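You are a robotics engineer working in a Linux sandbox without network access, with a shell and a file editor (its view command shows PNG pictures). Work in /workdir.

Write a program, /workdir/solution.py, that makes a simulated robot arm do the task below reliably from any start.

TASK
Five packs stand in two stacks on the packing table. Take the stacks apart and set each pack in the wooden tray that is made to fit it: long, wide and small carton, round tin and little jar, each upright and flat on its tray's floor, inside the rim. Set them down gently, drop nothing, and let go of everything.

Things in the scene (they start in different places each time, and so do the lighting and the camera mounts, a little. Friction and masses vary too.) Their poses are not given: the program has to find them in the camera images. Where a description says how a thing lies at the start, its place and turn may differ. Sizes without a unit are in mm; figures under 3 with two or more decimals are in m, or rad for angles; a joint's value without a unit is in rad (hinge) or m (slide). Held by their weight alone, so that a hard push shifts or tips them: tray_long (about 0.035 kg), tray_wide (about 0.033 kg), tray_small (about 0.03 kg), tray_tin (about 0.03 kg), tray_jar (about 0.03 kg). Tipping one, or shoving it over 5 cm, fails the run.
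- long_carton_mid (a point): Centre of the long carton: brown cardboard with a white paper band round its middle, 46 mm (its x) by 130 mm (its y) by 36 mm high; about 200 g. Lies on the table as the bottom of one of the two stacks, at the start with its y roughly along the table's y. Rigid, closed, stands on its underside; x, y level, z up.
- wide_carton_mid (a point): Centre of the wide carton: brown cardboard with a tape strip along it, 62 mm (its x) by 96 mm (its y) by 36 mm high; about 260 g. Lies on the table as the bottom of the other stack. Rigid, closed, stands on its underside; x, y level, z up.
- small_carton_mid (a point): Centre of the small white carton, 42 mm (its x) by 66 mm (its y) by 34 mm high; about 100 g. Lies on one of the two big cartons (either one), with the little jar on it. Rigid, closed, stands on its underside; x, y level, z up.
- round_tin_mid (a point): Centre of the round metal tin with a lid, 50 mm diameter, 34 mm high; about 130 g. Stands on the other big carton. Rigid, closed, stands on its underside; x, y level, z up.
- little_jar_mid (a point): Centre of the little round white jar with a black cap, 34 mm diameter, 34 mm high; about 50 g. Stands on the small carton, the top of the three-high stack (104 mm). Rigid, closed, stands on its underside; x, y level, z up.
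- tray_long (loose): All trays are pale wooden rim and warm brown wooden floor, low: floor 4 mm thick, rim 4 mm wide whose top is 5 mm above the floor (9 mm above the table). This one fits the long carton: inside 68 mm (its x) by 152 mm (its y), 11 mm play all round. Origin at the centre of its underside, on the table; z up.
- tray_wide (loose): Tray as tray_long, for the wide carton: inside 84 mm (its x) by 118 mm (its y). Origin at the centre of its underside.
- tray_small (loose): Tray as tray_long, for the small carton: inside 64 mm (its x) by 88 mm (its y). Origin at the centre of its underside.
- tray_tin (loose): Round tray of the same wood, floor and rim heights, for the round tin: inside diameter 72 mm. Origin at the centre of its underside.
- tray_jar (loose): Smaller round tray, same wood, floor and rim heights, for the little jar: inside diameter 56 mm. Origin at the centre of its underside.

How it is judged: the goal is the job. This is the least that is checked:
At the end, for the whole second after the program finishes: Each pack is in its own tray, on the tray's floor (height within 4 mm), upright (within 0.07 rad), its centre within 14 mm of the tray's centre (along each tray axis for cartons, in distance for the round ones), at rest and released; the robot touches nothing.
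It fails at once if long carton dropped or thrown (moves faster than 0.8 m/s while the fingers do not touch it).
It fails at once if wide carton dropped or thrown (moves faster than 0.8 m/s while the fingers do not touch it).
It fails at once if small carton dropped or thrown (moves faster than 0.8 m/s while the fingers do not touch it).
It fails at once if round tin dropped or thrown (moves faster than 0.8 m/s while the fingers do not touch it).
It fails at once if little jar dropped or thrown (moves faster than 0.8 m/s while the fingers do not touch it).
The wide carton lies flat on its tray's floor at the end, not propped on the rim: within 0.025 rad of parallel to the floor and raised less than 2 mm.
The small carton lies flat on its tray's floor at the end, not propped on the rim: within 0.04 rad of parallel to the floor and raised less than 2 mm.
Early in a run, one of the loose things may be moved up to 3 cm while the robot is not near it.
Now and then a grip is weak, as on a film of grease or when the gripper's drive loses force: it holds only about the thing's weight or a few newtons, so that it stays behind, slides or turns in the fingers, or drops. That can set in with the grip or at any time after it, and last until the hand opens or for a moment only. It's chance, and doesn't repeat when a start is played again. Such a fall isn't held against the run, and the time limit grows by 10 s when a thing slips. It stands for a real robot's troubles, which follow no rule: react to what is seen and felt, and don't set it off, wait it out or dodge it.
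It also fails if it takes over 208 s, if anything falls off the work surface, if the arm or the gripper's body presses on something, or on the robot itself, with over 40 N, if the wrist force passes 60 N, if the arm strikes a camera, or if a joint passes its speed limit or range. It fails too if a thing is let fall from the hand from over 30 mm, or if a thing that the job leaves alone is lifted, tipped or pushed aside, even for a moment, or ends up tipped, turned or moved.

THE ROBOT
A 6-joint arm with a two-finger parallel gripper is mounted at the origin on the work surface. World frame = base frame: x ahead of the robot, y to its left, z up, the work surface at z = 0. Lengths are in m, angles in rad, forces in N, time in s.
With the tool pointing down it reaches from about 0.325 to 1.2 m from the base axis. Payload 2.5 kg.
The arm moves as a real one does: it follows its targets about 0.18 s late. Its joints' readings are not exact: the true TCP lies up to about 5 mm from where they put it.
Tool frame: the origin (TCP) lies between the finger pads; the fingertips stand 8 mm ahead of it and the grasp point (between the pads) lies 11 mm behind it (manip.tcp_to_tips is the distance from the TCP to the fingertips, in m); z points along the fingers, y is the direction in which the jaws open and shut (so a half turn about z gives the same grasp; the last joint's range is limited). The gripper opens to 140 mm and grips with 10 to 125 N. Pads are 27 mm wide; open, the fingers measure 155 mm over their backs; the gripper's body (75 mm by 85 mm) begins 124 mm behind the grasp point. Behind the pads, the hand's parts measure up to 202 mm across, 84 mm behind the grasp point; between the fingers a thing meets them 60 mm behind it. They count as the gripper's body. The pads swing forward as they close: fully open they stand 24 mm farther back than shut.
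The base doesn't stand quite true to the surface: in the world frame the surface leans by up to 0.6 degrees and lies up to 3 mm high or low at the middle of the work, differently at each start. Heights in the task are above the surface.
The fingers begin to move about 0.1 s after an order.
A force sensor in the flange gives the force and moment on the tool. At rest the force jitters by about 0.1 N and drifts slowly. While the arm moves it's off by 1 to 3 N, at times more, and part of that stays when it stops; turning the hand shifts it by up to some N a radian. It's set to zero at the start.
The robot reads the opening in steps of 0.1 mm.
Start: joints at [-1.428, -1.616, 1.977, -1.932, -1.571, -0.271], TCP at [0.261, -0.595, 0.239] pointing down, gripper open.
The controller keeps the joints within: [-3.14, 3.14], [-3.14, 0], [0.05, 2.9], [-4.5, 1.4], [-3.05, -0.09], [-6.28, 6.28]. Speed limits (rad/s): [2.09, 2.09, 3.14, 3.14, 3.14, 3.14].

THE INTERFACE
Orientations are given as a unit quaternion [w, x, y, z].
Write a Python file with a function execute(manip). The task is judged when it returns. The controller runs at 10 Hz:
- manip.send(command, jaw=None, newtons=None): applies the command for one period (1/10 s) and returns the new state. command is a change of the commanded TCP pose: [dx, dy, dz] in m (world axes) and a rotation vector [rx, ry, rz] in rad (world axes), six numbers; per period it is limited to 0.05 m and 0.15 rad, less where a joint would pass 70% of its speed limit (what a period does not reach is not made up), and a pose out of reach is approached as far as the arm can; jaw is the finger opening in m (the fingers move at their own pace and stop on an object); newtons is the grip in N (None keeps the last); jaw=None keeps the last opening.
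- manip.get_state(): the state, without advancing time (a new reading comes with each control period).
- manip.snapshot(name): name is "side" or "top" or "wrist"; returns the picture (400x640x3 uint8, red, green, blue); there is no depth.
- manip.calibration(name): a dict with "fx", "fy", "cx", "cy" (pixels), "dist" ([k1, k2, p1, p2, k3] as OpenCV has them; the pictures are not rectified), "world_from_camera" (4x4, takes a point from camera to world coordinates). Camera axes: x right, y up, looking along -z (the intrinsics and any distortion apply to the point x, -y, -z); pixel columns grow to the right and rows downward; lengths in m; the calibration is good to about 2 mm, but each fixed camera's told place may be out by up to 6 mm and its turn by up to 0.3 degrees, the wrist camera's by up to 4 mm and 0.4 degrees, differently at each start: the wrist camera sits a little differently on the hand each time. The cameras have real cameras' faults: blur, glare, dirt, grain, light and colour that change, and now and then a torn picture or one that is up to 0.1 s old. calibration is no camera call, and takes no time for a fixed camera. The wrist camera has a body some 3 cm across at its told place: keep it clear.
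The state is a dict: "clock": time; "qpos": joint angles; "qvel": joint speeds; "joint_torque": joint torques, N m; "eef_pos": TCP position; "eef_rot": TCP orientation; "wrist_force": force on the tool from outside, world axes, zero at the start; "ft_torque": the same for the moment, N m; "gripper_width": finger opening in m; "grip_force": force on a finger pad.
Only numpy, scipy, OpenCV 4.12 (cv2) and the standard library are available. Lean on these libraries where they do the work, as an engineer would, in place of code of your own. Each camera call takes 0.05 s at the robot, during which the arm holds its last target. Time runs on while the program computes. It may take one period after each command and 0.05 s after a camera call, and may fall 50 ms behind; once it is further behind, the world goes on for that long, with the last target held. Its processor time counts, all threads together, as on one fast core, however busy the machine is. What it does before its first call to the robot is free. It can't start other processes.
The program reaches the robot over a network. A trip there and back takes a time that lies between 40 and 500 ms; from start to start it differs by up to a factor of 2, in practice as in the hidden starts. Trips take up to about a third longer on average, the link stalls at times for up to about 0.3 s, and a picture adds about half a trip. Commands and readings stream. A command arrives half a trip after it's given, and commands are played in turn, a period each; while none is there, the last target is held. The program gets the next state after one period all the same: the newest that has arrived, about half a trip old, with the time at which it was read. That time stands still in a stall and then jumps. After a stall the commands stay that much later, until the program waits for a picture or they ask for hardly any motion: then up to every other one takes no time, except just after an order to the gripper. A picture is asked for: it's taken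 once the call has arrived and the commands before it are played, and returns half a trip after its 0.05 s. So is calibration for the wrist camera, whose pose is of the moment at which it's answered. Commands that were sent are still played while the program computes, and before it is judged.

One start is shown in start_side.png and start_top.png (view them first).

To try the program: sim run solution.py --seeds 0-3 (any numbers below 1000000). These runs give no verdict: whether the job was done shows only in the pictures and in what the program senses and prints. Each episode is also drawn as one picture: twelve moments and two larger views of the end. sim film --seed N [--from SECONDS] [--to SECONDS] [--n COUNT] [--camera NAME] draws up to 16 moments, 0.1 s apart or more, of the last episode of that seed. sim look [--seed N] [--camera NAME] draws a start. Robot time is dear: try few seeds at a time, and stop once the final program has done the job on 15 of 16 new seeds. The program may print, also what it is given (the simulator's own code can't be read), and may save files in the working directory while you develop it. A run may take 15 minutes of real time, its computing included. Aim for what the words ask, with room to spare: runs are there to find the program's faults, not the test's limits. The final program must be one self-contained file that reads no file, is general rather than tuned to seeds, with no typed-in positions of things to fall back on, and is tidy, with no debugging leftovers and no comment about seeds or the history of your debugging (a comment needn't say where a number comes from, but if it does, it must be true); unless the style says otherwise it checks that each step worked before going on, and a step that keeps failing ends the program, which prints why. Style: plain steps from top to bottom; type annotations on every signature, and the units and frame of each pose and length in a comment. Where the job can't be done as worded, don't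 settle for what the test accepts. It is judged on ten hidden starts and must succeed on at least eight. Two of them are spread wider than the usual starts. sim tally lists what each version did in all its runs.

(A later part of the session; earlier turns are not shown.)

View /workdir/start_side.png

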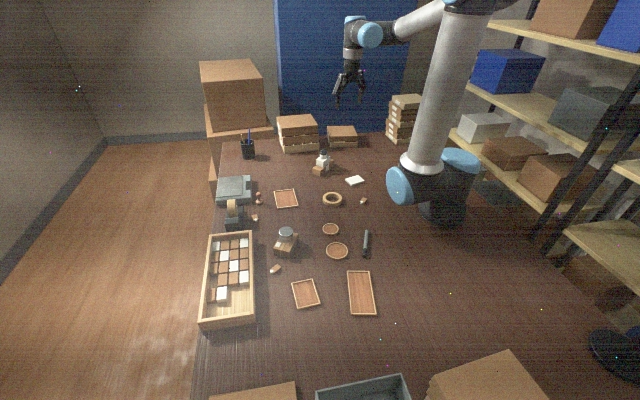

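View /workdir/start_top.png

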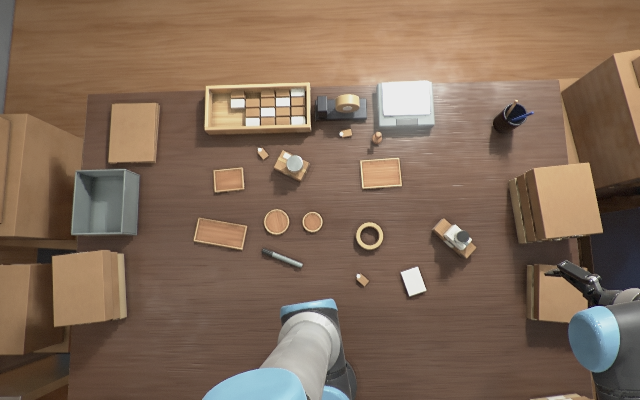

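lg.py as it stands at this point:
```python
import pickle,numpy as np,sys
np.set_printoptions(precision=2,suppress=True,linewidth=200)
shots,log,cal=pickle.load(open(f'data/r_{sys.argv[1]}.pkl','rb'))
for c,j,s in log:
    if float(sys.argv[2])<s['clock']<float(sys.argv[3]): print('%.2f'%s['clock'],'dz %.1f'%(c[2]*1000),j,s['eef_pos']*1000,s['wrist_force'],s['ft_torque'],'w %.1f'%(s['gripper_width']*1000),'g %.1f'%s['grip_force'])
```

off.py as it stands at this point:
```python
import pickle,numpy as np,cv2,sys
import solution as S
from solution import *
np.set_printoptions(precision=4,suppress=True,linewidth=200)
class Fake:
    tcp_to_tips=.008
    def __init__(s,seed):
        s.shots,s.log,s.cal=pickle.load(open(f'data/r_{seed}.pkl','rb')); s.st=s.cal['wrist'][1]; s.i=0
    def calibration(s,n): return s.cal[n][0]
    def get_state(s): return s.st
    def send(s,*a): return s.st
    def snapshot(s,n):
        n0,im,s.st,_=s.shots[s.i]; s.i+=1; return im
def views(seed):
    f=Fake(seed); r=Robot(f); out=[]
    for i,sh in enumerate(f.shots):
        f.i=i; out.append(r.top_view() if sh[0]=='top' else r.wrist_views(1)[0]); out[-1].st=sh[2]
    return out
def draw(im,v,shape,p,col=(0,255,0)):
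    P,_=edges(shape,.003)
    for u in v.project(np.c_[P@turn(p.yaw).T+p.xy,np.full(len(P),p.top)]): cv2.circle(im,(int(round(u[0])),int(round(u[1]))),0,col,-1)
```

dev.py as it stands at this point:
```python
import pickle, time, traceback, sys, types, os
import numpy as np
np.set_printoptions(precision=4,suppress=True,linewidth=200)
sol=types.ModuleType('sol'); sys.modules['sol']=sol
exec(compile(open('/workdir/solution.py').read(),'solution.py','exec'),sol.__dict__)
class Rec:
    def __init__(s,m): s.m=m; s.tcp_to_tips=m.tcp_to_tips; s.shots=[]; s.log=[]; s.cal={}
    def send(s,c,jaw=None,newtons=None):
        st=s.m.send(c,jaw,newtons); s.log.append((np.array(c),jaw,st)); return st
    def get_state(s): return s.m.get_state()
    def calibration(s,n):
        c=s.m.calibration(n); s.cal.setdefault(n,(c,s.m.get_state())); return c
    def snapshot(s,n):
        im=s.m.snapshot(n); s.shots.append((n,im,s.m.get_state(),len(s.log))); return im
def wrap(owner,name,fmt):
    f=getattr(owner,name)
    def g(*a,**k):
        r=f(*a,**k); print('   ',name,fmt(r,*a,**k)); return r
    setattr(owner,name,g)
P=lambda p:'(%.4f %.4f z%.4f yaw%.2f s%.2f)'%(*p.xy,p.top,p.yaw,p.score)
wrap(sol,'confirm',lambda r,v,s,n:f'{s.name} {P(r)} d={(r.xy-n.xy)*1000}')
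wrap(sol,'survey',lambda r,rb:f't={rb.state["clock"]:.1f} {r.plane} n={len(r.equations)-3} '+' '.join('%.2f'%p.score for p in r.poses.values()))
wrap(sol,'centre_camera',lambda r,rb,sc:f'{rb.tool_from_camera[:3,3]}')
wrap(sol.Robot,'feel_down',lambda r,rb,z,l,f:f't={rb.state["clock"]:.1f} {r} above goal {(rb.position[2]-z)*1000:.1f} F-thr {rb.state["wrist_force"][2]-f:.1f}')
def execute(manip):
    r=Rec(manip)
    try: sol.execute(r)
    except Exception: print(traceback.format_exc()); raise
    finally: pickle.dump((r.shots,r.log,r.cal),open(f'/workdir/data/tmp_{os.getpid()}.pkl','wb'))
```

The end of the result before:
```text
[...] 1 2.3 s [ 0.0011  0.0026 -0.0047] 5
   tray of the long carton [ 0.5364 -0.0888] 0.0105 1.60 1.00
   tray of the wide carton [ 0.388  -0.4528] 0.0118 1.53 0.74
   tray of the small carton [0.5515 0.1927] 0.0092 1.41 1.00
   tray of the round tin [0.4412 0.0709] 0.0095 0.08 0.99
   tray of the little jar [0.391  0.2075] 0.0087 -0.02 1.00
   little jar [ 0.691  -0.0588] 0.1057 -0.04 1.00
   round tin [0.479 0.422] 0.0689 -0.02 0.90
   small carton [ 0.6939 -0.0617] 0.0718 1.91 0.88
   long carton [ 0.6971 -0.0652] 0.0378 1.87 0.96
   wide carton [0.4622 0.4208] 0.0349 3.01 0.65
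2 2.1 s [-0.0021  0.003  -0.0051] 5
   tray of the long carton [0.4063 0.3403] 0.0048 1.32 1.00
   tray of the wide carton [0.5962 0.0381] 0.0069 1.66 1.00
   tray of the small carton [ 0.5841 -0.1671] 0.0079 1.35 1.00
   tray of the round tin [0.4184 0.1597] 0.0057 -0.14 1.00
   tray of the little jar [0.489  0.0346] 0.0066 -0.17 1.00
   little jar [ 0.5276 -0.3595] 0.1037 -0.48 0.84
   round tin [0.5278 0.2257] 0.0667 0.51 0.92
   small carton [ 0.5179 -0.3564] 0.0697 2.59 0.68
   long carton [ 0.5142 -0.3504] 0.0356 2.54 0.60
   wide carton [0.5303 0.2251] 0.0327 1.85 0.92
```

```bash
cd /workdir; python3 - <<'E'
d=open('dev.py').read()
d=d.replace("    finally: pickle.dump((r.shots,r.log,r.cal),open(f'/workdir/data/tmp_{os.getpid()}.pkl','wb'))","""    finally:
        fn=f'tmp_{os.getpid()}_{int(r.shots[0][1].sum())}.pkl'; print('DUMP',fn)
        pickle.dump((r.shots,r.log,r.cal),open('/workdir/data/'+fn,'wb'))""")
open('dev.py','w').write(d)
E
cat > go.sh <<'E'
#!/bin/bash
sim run ${PROG:-dev.py} --seeds $1 > last.txt; cat last.txt >> all.txt
awk '/^seed [0-9]+:/{s=$2; sub(":","",s)} /DUMP/{print "mv data/"$2" data/r_"s".pkl"}' last.txt | sh
cat last.txt
E
time ./go.sh 3-5
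```

```text
seed 3: ran (109.77 s, 2.96 s of it while the program computed)
  peaks (forces smoothed over 0.04 s; joint_speed as a share of its limit): {'wrist_N': 20.93, 'joint_speed': 0.42}
  printed:
        survey t=6.5 [-0.0014  0.0027 -0.0008] n=5 1.00 1.00 1.00 1.00 1.00 0.95 1.00 0.44 0.47 0.81
        confirm little jar (0.4879 0.2610 z0.1022 yaw0.11 s1.00) d=[-1.0647 -1.2367]
        confirm little jar (0.4872 0.2597 z0.1022 yaw-0.06 s1.00) d=[-0.661  -1.3082]
        centre_camera [ 0.0777  0.0119 -0.2166]
        confirm little jar (0.4882 0.2599 z0.1022 yaw-0.09 s1.00) d=[1.021  0.2412]
        confirm tray of the little jar (0.5195 0.0999 z0.0074 yaw0.04 s0.99) d=[-1.1776 -1.4256]
        feel_down t=25.2 False above goal 0.0 F-thr -5.1
        feel_down t=27.3 True above goal 6.1 F-thr 8.1
        confirm little jar (0.5201 0.1003 z0.0364 yaw-0.34 s0.95) d=[0.6576 0.43  ]
        confirm tray of the little jar (0.5206 0.1000 z0.0074 yaw0.05 s0.96) d=[1.1037 0.1519]
    little jar: 10 mm clear of the rim at 0.95 0.96
        confirm small carton (0.4812 0.2634 z0.0681 yaw2.51 s0.90) d=[1.546  0.7863]
        confirm tray of the small carton (0.4522 -0.2954 z0.0076 yaw1.42 s1.00) d=[-1.5033 -1.5082]
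        feel_down t=43.9 False above goal 0.0 F-thr -4.7
        feel_down t=47.5 True above goal 4.1 F-thr 5.7
        confirm small carton (0.4523 -0.2960 z0.0355 yaw1.42 s0.96) d=[ 0.1099 -0.5926]
        confirm tray of the small carton (0.4528 -0.2958 z0.0065 yaw1.42 s1.00) d=[ 0.6496 -0.3846]
    small carton: 10 mm clear of the rim at 0.96 1.00
        confirm round tin (0.6403 -0.1820 z0.0683 yaw0.22 s0.97) d=[-0.4884  0.0516]
        confirm tray of the round tin (0.4248 0.1758 z0.0073 yaw0.01 s0.98) d=[-1.1769 -0.6999]
        feel_down t=63.1 False above goal 0.0 F-thr -4.3
        feel_down t=66.8 True above goal 3.9 F-thr 6.0
        confirm round tin (0.4254 0.1755 z0.0354 yaw-0.11 s1.00) d=[ 0.6445 -0.2706]
        confirm tray of the round tin (0.4256 0.1746 z0.0064 yaw-0.15 s0.96) d=[ 0.845  -1.1721]
    round tin: 10 mm clear of the rim at 1.00 0.96
        confirm long carton (0.4755 0.2640 z0.0341 yaw2.62 s0.94) d=[-4.9294 -6.9784]
        confirm tray of the long carton (0.6018 0.0907 z0.0082 yaw1.58 s1.00) d=[ 1.0052 -3.1487]
        feel_down t=82.4 False above goal 0.0 F-thr -1.3
        feel_down t=87.5 False above goal 0.0 F-thr -1.8
        confirm long carton (0.6043 0.0899 z0.0392 yaw1.57 s1.00) d=[ 2.5019 -0.7826]
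        confirm tray of the long carton (0.6043 0.0922 z0.0082 yaw1.58 s1.00) d=[2.5297 1.5391]
    long carton: 9 mm clear of the rim at 1.00 1.00
        confirm wide carton (0.6390 -0.1752 z0.0353 yaw1.70 s1.00) d=[-0.61   -0.6247]
        confirm tray of the wide carton (0.6268 0.3414 z0.0088 yaw1.89 s0.98) d=[ 0.8674 -1.6152]
        feel_down t=103.9 False above goal 0.0 F-thr -4.6
        feel_down t=105.7 True above goal 7.9 F-thr 6.0
        confirm wide carton (0.6271 0.3410 z0.0401 yaw1.89 s0.96) d=[ 0.2651 -0.3121]
        confirm tray of the wide carton (0.6256 0.3408 z0.0091 yaw1.89 s1.00) d=[-1.2918 -0.5104]
    wide carton: 9 mm clear of the rim at 0.96 1.00
    all five packs are in their trays
    DUMP tmp_11646_77794697.pkl
seed 4: ran (107.55 s, 2.83 s of it while the program computed)
  peaks (forces smoothed over 0.04 s; joint_speed as a share of its limit): {'wrist_N': 17.1, 'joint_speed': 0.45}
  printed:
        survey t=6.6 [-0.0014  0.0015 -0.0064] n=5 1.00 1.00 1.00 1.00 1.00 0.47 1.00 0.95 0.78 0.91
        confirm little jar (0.4457 -0.2306 z0.1039 yaw0.41 s0.94) d=[-1.7481 -0.6685]
        confirm little jar (0.4446 -0.2308 z0.1039 yaw-0.19 s0.95) d=[-1.1392 -0.2095]
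        centre_camera [ 0.0769  0.0116 -0.2166]
        confirm little jar (0.4453 -0.2315 z0.1039 yaw0.23 s0.97) d=[ 0.7721 -0.6519]
        confirm tray of the little jar (0.4462 -0.0172 z0.0076 yaw-0.08 s0.97) d=[-3.1898 -0.795 ]
        feel_down t=26.3 False above goal 0.0 F-thr -5.2
        feel_down t=28.5 True above goal 6.9 F-thr 7.0
        confirm little jar (0.4464 -0.0174 z0.0362 yaw-0.44 s0.99) d=[ 0.2506 -0.1858]
        confirm tray of the little jar (0.4470 -0.0174 z0.0072 yaw0.00 s0.99) d=[ 0.8684 -0.1881]
    little jar: 10 mm clear of the rim at 0.99 0.99
        confirm small carton (0.4497 -0.2271 z0.0689 yaw1.02 s0.86) d=[ 2.8476 -6.3887]
        confirm tray of the small carton (0.6964 0.0901 z0.0073 yaw1.65 s1.00) d=[-1.3267 -1.1591]
        feel_down t=44.3 False above goal 0.0 F-thr -5.5
        feel_down t=46.8 True above goal 6.5 F-thr 3.6
        confirm small carton (0.6966 0.0899 z0.0365 yaw1.65 s1.00) d=[ 0.2591 -0.147 ]
        confirm tray of the small carton (0.6953 0.0900 z0.0075 yaw1.65 s1.00) d=[-1.1391 -0.0396]
    small carton: 10 mm clear of the rim at 1.00 1.00
        confirm round tin (0.6057 0.2083 z0.0678 yaw0.41 s0.00) d=[-1.3119 -1.3167]
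        confirm round tin (0.6065 0.2077 z0.0678 yaw0.53 s0.88) d=[-0.4522 -1.9373]
        confirm tray of the round tin (0.4578 0.2066 z0.0063 yaw-0.03 s0.97) d=[-3.0754 -1.7096]
        feel_down t=63.2 False above goal 0.0 F-thr -4.8
        feel_down t=65.0 True above goal 6.7 F-thr 5.0
        confirm round tin (0.4582 0.2069 z0.0356 yaw0.22 s1.00) d=[0.3798 0.3443]
        confirm tray of the round tin (0.4598 0.2071 z0.0066 yaw0.03 s0.96) d=[2.0136 0.4885]
    round tin: 9 mm clear of the rim at 1.00 0.96
        confirm long carton (0.4535 -0.2272 z0.0346 yaw0.85 s1.00) d=[-1.856  -0.2038]
        confirm tray of the long carton (0.5119 0.3952 z0.0062 yaw1.56 s0.98) d=[-2.8708 -1.6069]
        feel_down t=82.8 False above goal 0.0 F-thr -4.9
        feel_down t=85.2 True above goal 7.9 F-thr 1.4
        confirm long carton (0.5120 0.3954 z0.0380 yaw1.55 s0.98) d=[0.1582 0.1413]
        confirm tray of the long carton (0.5140 0.3957 z0.0070 yaw1.56 s1.00) d=[2.1013 0.4493]
    long carton: 9 mm clear of the rim at 0.98 1.00
        confirm wide carton (0.6116 0.2038 z0.0341 yaw2.46 s0.97) d=[-1.6603 -1.4621]
        confirm tray of the wide carton (0.6950 -0.1432 z0.0071 yaw1.48 s0.98) d=[-0.7991 -0.8645]
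        feel_down t=101.6 False above goal 0.0 F-thr -4.7
        feel_down t=103.4 True above goal 6.9 F-thr 2.9
        confirm wide carton (0.6951 -0.1434 z0.0384 yaw1.49 s0.76) d=[ 0.0068 -0.1202]
        confirm tray of the wide carton (0.6938 -0.1437 z0.0074 yaw1.48 s1.00) d=[-1.1992 -0.4804]
    wide carton: 9 mm clear of the rim at 0.76 1.00
    all five packs are in their trays
    DUMP tmp_11647_75392218.pkl
seed 5: ran (121.36 s, 2.73 s of it while the program computed)
  peaks (forces smoothed over 0.04 s; joint_speed as a share of its limit): {'wrist_N': 12.97, 'joint_speed': 0.41}
  printed:
        survey t=7.2 [-0.0029  0.003  -0.0006] n=5 1.00 1.00 1.00 0.97 1.00 0.93 1.00 0.79 0.84 0.97
        confirm little jar (0.5491 0.1023 z0.1010 yaw-0.04 s1.00) d=[-1.4468 -1.8159]
        confirm little jar (0.5468 0.1059 z0.1010 yaw-0.08 s1.00) d=[-2.313   3.5959]
        centre_camera [ 0.0744  0.0103 -0.2166]
        confirm little jar (0.5463 0.1030 z0.1010 yaw-0.18 s1.00) d=[-0.5019 -2.9097]
        confirm tray of the little jar (0.4461 0.0280 z0.0058 yaw0.02 s0.97) d=[-5.8012  3.2231]
        feel_down t=27.4 False above goal 0.0 F-thr -4.9
        feel_down t=30.5 True above goal 5.1 F-thr 3.7
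        confirm little jar (0.4472 0.0280 z0.0344 yaw-0.38 s0.97) d=[1.0185 0.0737]
        confirm tray of the little jar (0.4471 0.0271 z0.0054 yaw0.35 s0.98) d=[ 0.9574 -0.8533]
    little jar: 10 mm clear of the rim at 0.97 0.98
        confirm small carton (0.5444 0.1030 z0.0671 yaw2.51 s0.99) d=[-3.6148  1.0496]
        confirm tray of the small carton (0.4795 0.2565 z0.0058 yaw1.26 s1.00) d=[-6.5433  2.6192]
        feel_down t=48.0 False above goal 0.0 F-thr -4.9
        feel_down t=49.4 True above goal 8.1 F-thr 3.4
        confirm small carton (0.4801 0.2561 z0.0357 yaw1.25 s0.94) d=[ 0.6049 -0.4897]
        confirm tray of the small carton (0.4819 0.2554 z0.0067 yaw1.26 s1.00) d=[ 2.3359 -1.1556]
    small carton: 9 mm clear of the rim at 0.94 1.00
        confirm round tin (0.4570 -0.3664 z0.0643 yaw-0.30 s0.00) d=[-4.3279  0.7158]
        confirm round tin (0.4577 -0.3677 z0.0643 yaw0.50 s0.76) d=[-3.5413 -0.5775]
        confirm tray of the round tin (0.4127 0.1608 z0.0060 yaw0.00 s0.96) d=[-5.1125  0.5589]
        feel_down t=70.5 False above goal 0.0 F-thr -5.2
        feel_down t=73.3 True above goal 7.3 F-thr 4.7
        confirm round tin (0.4134 0.1609 z0.0351 yaw0.67 s0.00) d=[0.6981 0.0318]
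        confirm round tin (0.4136 0.1606 z0.0351 yaw0.51 s0.88) d=[ 0.8379 -0.2707]
        confirm tray of the round tin (0.4141 0.1599 z0.0061 yaw0.31 s0.97) d=[ 1.3337 -0.9197]
    round tin: 10 mm clear of the rim at 0.88 0.97
        confirm long carton (0.5463 0.1057 z0.0331 yaw2.63 s0.96) d=[-3.9019  2.4496]
        confirm tray of the long carton (0.6551 -0.2587 z0.0037 yaw1.38 s0.99) d=[-2.2469  0.7049]
        feel_down t=93.0 False above goal 0.0 F-thr -4.8
        feel_down t=95.4 True above goal 6.8 F-thr 1.0
        confirm long carton (0.6550 -0.2592 z0.0351 yaw1.37 s0.99) d=[-0.0573 -0.4843]
        confirm tray of the long carton (0.6540 -0.2580 z0.0041 yaw1.38 s1.00) d=[-1.0582  0.7044]
    long carton: 10 mm clear of the rim at 0.99 1.00
        confirm wide carton (0.4689 -0.3663 z0.0295 yaw-0.02 s1.00) d=[-4.5515  0.7067]
        confirm tray of the wide carton (0.6459 0.2191 z0.0073 yaw1.80 s0.82) d=[-3.2817  2.6808]
        feel_down t=114.6 False above goal 0.0 F-thr -4.4
        feel_down t=116.9 True above goal 7.7 F-thr 2.7
        confirm wide carton (0.6461 0.2185 z0.0389 yaw1.80 s0.99) d=[ 0.1667 -0.6252]
        confirm tray of the wide carton (0.6445 0.2190 z0.0079 yaw1.80 s1.00) d=[-1.433  -0.0996]
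    wide carton: 9 mm clear of the rim at 0.99 1.00
    all five packs are in their trays
    DUMP tmp_11649_103326579.pkl
seed 3 drawn, picture: /workdir/pics/film_10_3.png
seed 4 drawn, picture: /workdir/pics/film_10_4.png
seed 5 drawn, picture: /workdir/pics/film_10_5.png
3 run

real	1m51.636s
user	0m0.041s
sys	0m0.009s
```

```bash
cd /workdir; python3 lg.py 3 71.5 74.5 | cut -c1-120; echo ...; python3 lg.py 3 78 88.3 | awk 'NR%3==0'; cat > t7.py <<'E'
from off import *
T=[]
for sd,t0,t1,xy,top in [(4,50,53,(.606,.208),.0678),(5,53,57,(.457,-.367),.0643),(5,75,79.5,(.4134,.1609),.0351)]:
    for v in [v for v in views(sd) if t0<v.st['clock']<t1][:4]:
        p=locate(v,TIN,Pose(np.array(xy),top,0),.045); im=v.image.clip(0,255).astype(np.uint8)[...,::-1].copy(); draw(im,v,TIN,p)
        t=cv2.resize(im[10:230,200:420],None,fx=2,fy=2,interpolation=cv2.INTER_NEAREST); cv2.putText(t,'%d %.1f %.2f %s'%(sd,v.st['clock'],p.score,p.xy),(5,20),0,.6,(255,0,0),2); T.append(t)
while len(T)%4: T.append(T[0]*0)
cv2.imwrite('m.png',np.vstack([np.hstack(T[i:i+4]) for i in range(0,len(T),4)]))
E
python3 t7.py
```

View /workdir/m.png

```text
71.79 dz -3.4 None [531.42 230.66 134.12] [-1.1  -2.4  -0.57] [-0.01 -0.    0.02] w 68.0 g 0.0
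71.79 dz -8.8 None [531.42 230.66 134.12] [-1.1  -2.4  -0.57] [-0.01 -0.    0.02] w 68.0 g 0.0
72.00 dz -12.5 None [530.26 231.38 132.47] [-1.39 -2.19 -0.75] [-0.    0.01  0.02] w 68.0 g 0.0
72.10 dz -14.3 None [529.36 231.91 131.22] [-0.9  -2.56  0.52] [-0.05 -0.06  0.03] w 68.0 g 0.0
72.20 dz -14.3 None [526.78 233.64 127.41] [-0.72 -2.42 -0.12] [-0.06 -0.09  0.01] w 68.0 g 0.0
72.30 dz -12.5 None [520.95 237.19 119.13] [-0.84 -2.28  0.47] [-0.04 -0.07  0.01] w 68.0 g 0.0
72.41 dz -8.8 None [511.99 242.6  106.47] [-0.47 -2.88  1.35] [-0.03 -0.04  0.02] w 68.0 g 0.0
72.47 dz -3.4 None [505.68 246.37  97.62] [-0.5  -2.5   0.05] [-0.   -0.01  0.02] w 68.0 g 0.0
72.61 dz -2.8 None [492.98 253.84  79.99] [-0.35 -1.1  -0.37] [0.01 0.03 0.02] w 68.0 g 0.0
72.71 dz -7.0 None [484.89 258.49  68.93] [-1.18 -1.23 -0.3 ] [0.04 0.06 0.01] w 68.0 g 0.0
72.81 dz -9.1 None [479.57 261.57  61.59] [-1.85 -1.24 -0.65] [0.04 0.04 0.02] w 68.0 g 0.0
72.90 dz -9.1 None [477.11 262.99  57.09] [-1.78 -2.59  0.24] [0.01 0.04 0.03] w 68.0 g 0.0
73.01 dz -7.0 None [476.15 263.67  51.39] [-0.7  -2.82 -0.36] [0.   0.   0.02] w 68.0 g 0.0
73.11 dz -2.8 None [475.84 263.9   44.17] [-0.88 -2.61 -0.07] [-0.   -0.01  0.03] w 68.0 g 0.0
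73.18 dz 0.0 None [475.73 263.95  37.97] [-0.84 -2.61 -0.61] [-0.01 -0.01  0.02] w 68.0 g 0.0
73.31 dz 0.0 None [475.53 263.96  28.01] [-0.86 -2.99 -0.99] [-0.01 -0.    0.02] w 68.0 g 0.0
73.39 dz 0.0 0.0 [475.44 263.94  23.23] [-0.49 -2.52 -1.07] [-0.01 -0.01  0.02] w 68.0 g 0.0
73.51 dz 0.0 None [475.37 263.93  19.71] [-0.42 -2.23 -0.42] [-0.01 -0.01  0.01] w 68.0 g 0.0
73.59 dz 0.0 None [475.41 263.94  18.79] [-0.71 -2.12 -0.15] [-0.01 -0.01  0.01] w 54.0 g 0.0
73.71 dz 0.0 None [475.67 264.08  18.61] [-7.87 -2.83 15.44] [-0.13  2.37  0.04] w 45.5 g 12.7
73.80 dz 0.0 None [475.69 264.09  18.59] [-9.1  -3.57 17.8 ] [-0.32  2.91  0.05] w 45.5 g 13.0
73.88 dz 3.0 None [475.69 264.1   18.59] [-9.76 -3.62 18.66] [-0.36  3.07  0.05] w 45.5 g 13.1
74.01 dz 8.1 None [475.67 264.09  18.67] [-5.8  -2.22  9.3 ] [-0.03  1.6   0.05] w 45.5 g 12.1
74.11 dz 11.7 None [475.24 263.93  19.64] [-0.75 -1.79 -3.61] [-0.01 -0.01  0.01] w 45.5 g 12.1
74.20 dz 13.9 None [475.1  263.88  23.53] [-0.71 -1.96 -3.66] [-0.   -0.04  0.02] w 45.5 g 12.1
74.30 dz 14.6 None [475.16 263.89  31.45] [ 0.45 -2.25 -3.97] [-0.02 -0.03  0.02] w 45.5 g 12.1
74.40 dz 13.9 None [475.29 263.92  42.51] [-1.35 -1.82 -4.  ] [-0.01 -0.04  0.02] w 45.5 g 12.1
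74.42 dz 11.7 None [475.33 263.93  45.63] [-1.5  -2.09 -2.83] [-0.   -0.03  0.02] w 45.5 g 12.1
...
78.27 dz -10.4 None [601.66  90.53  89.97] [-2.02 -1.79 -1.54] [-0.   -0.02  0.01] w 45.5 g 12.1
78.55 dz 0.0 None [601.52  90.69  59.02] [-1.75 -1.78 -3.84] [-0.01 -0.02  0.01] w 45.5 g 12.1
78.85 dz -0.8 None [601.54  90.71  51.36] [-2.25 -1.41 -2.73] [-0.01 -0.01  0.02] w 45.5 g 12.1
79.17 dz -0.5 None [601.61  90.7   49.99] [-2.31 -1.31 -2.7 ] [-0.   -0.    0.02] w 45.5 g 12.1
79.45 dz -0.6 None [601.59  90.7   48.05] [-2.09 -1.2  -2.32] [-0.   -0.01  0.02] w 45.5 g 12.1
79.78 dz -0.7 None [601.6  90.7  45.9] [-1.58 -1.09 -2.63] [-0.   -0.01  0.01] w 45.5 g 12.1
80.07 dz -0.5 None [601.59  90.7   43.87] [-1.61 -1.44 -2.75] [-0.01 -0.02  0.01] w 45.5 g 12.1
80.38 dz -0.5 None [601.6   90.7   41.87] [-1.87 -1.33 -2.77] [-0.01 -0.01  0.02] w 45.5 g 12.1
80.67 dz -0.8 None [601.6   90.7   39.93] [-2.14 -1.27 -2.74] [-0.01 -0.02  0.02] w 45.5 g 12.1
80.97 dz -0.7 None [601.59  90.7   37.83] [-2.01 -1.04 -2.77] [-0.01 -0.01  0.01] w 45.5 g 12.1
81.28 dz -0.6 None [601.6   90.7   35.77] [-2.17 -1.55 -2.88] [-0.01 -0.01  0.01] w 45.5 g 12.1
81.58 dz -0.7 None [601.6   90.7   33.73] [-2.1  -1.07 -2.69] [-0.   -0.01  0.02] w 45.5 g 12.1
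81.87 dz -0.7 None [601.6   90.71  31.72] [-1.93 -1.36 -2.96] [-0.01 -0.01  0.02] w 45.5 g 12.1
82.16 dz -0.6 None [601.66  90.69  29.8 ] [-1.23 -1.69  0.98] [ 0.02 -0.44  0.02] w 45.4 g 12.3
82.47 dz 0.0 None [601.79  90.67  27.87] [-2.68 -1.33  1.34] [-0.    0.25  0.02] w 45.4 g 12.8
82.74 dz -0.2 None [601.79  90.67  27.24] [-3.09 -1.47  1.31] [-0.01  0.28  0.02] w 45.4 g 13.0
83.08 dz -0.2 None [601.8   90.67  26.51] [-3.05 -1.35  0.91] [-0.    0.28  0.02] w 45.4 g 13.2
83.36 dz 0.0 None [601.79  90.67  25.9 ] [-2.83 -1.33  1.03] [-0.02  0.26  0.02] w 45.4 g 13.4
83.66 dz -0.2 None [601.8   90.67  25.47] [-2.86 -1.5   1.13] [-0.01  0.28  0.02] w 45.4 g 13.5
83.89 dz -0.3 None [601.8   90.67  24.96] [-2.93 -1.42  0.86] [-0.01  0.28  0.02] w 45.4 g 13.7
84.25 dz -0.3 None [601.8   90.67  24.45] [-2.96 -1.13  1.01] [-0.01  0.29  0.01] w 45.4 g 13.9
84.54 dz -0.1 None [601.8   90.67  23.97] [-2.83 -1.31  1.4 ] [-0.01  0.31  0.02] w 45.4 g 14.0
84.86 dz -0.3 None [601.8   90.67  23.24] [-2.82 -1.46  1.37] [-0.    0.3   0.01] w 45.4 g 14.3
85.17 dz -0.2 None [601.79  90.67  22.53] [-3.1  -1.15  1.41] [-0.01  0.3   0.02] w 45.4 g 14.5
85.47 dz -0.2 None [601.8   90.67  21.84] [-3.18 -1.23  1.44] [-0.    0.31  0.02] w 45.4 g 14.7
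85.77 dz -0.2 None [601.8   90.68  21.19] [-3.37 -1.49  1.31] [-0.01  0.32  0.01] w 45.4 g 15.0
86.06 dz -0.2 None [601.79  90.67  20.53] [-3.07 -1.25  1.66] [-0.01  0.32  0.02] w 45.4 g 15.2
86.38 dz -0.2 None [601.79  90.67  19.84] [-2.97 -1.16  1.44] [-0.    0.32  0.01] w 45.4 g 15.5
86.67 dz -0.3 None [601.8   90.67  19.17] [-3.2  -1.08  1.53] [-0.    0.33  0.02] w 45.4 g 15.7
86.95 dz -0.2 None [601.79  90.67  18.6 ] [-3.39 -1.28  1.41] [-0.    0.34  0.02] w 45.4 g 16.0
87.26 dz -0.2 None [601.79  90.67  17.93] [-2.89 -1.11  1.6 ] [-0.    0.35  0.03] w 45.4 g 16.2
87.57 dz 0.0 0.06 [601.79  90.67  17.32] [-3.03 -1.44  1.55] [0.   0.35 0.02] w 45.4 g 16.5
87.86 dz 0.0 None [601.8   90.68  17.19] [-1.66 -1.38 -0.2 ] [-0.01  0.01  0.01] w 60.1 g 0.0
88.17 dz 13.8 None [601.71  90.68  18.  ] [-1.87 -1.34 -0.88] [-0.   -0.    0.02] w 60.1 g 0.0
```

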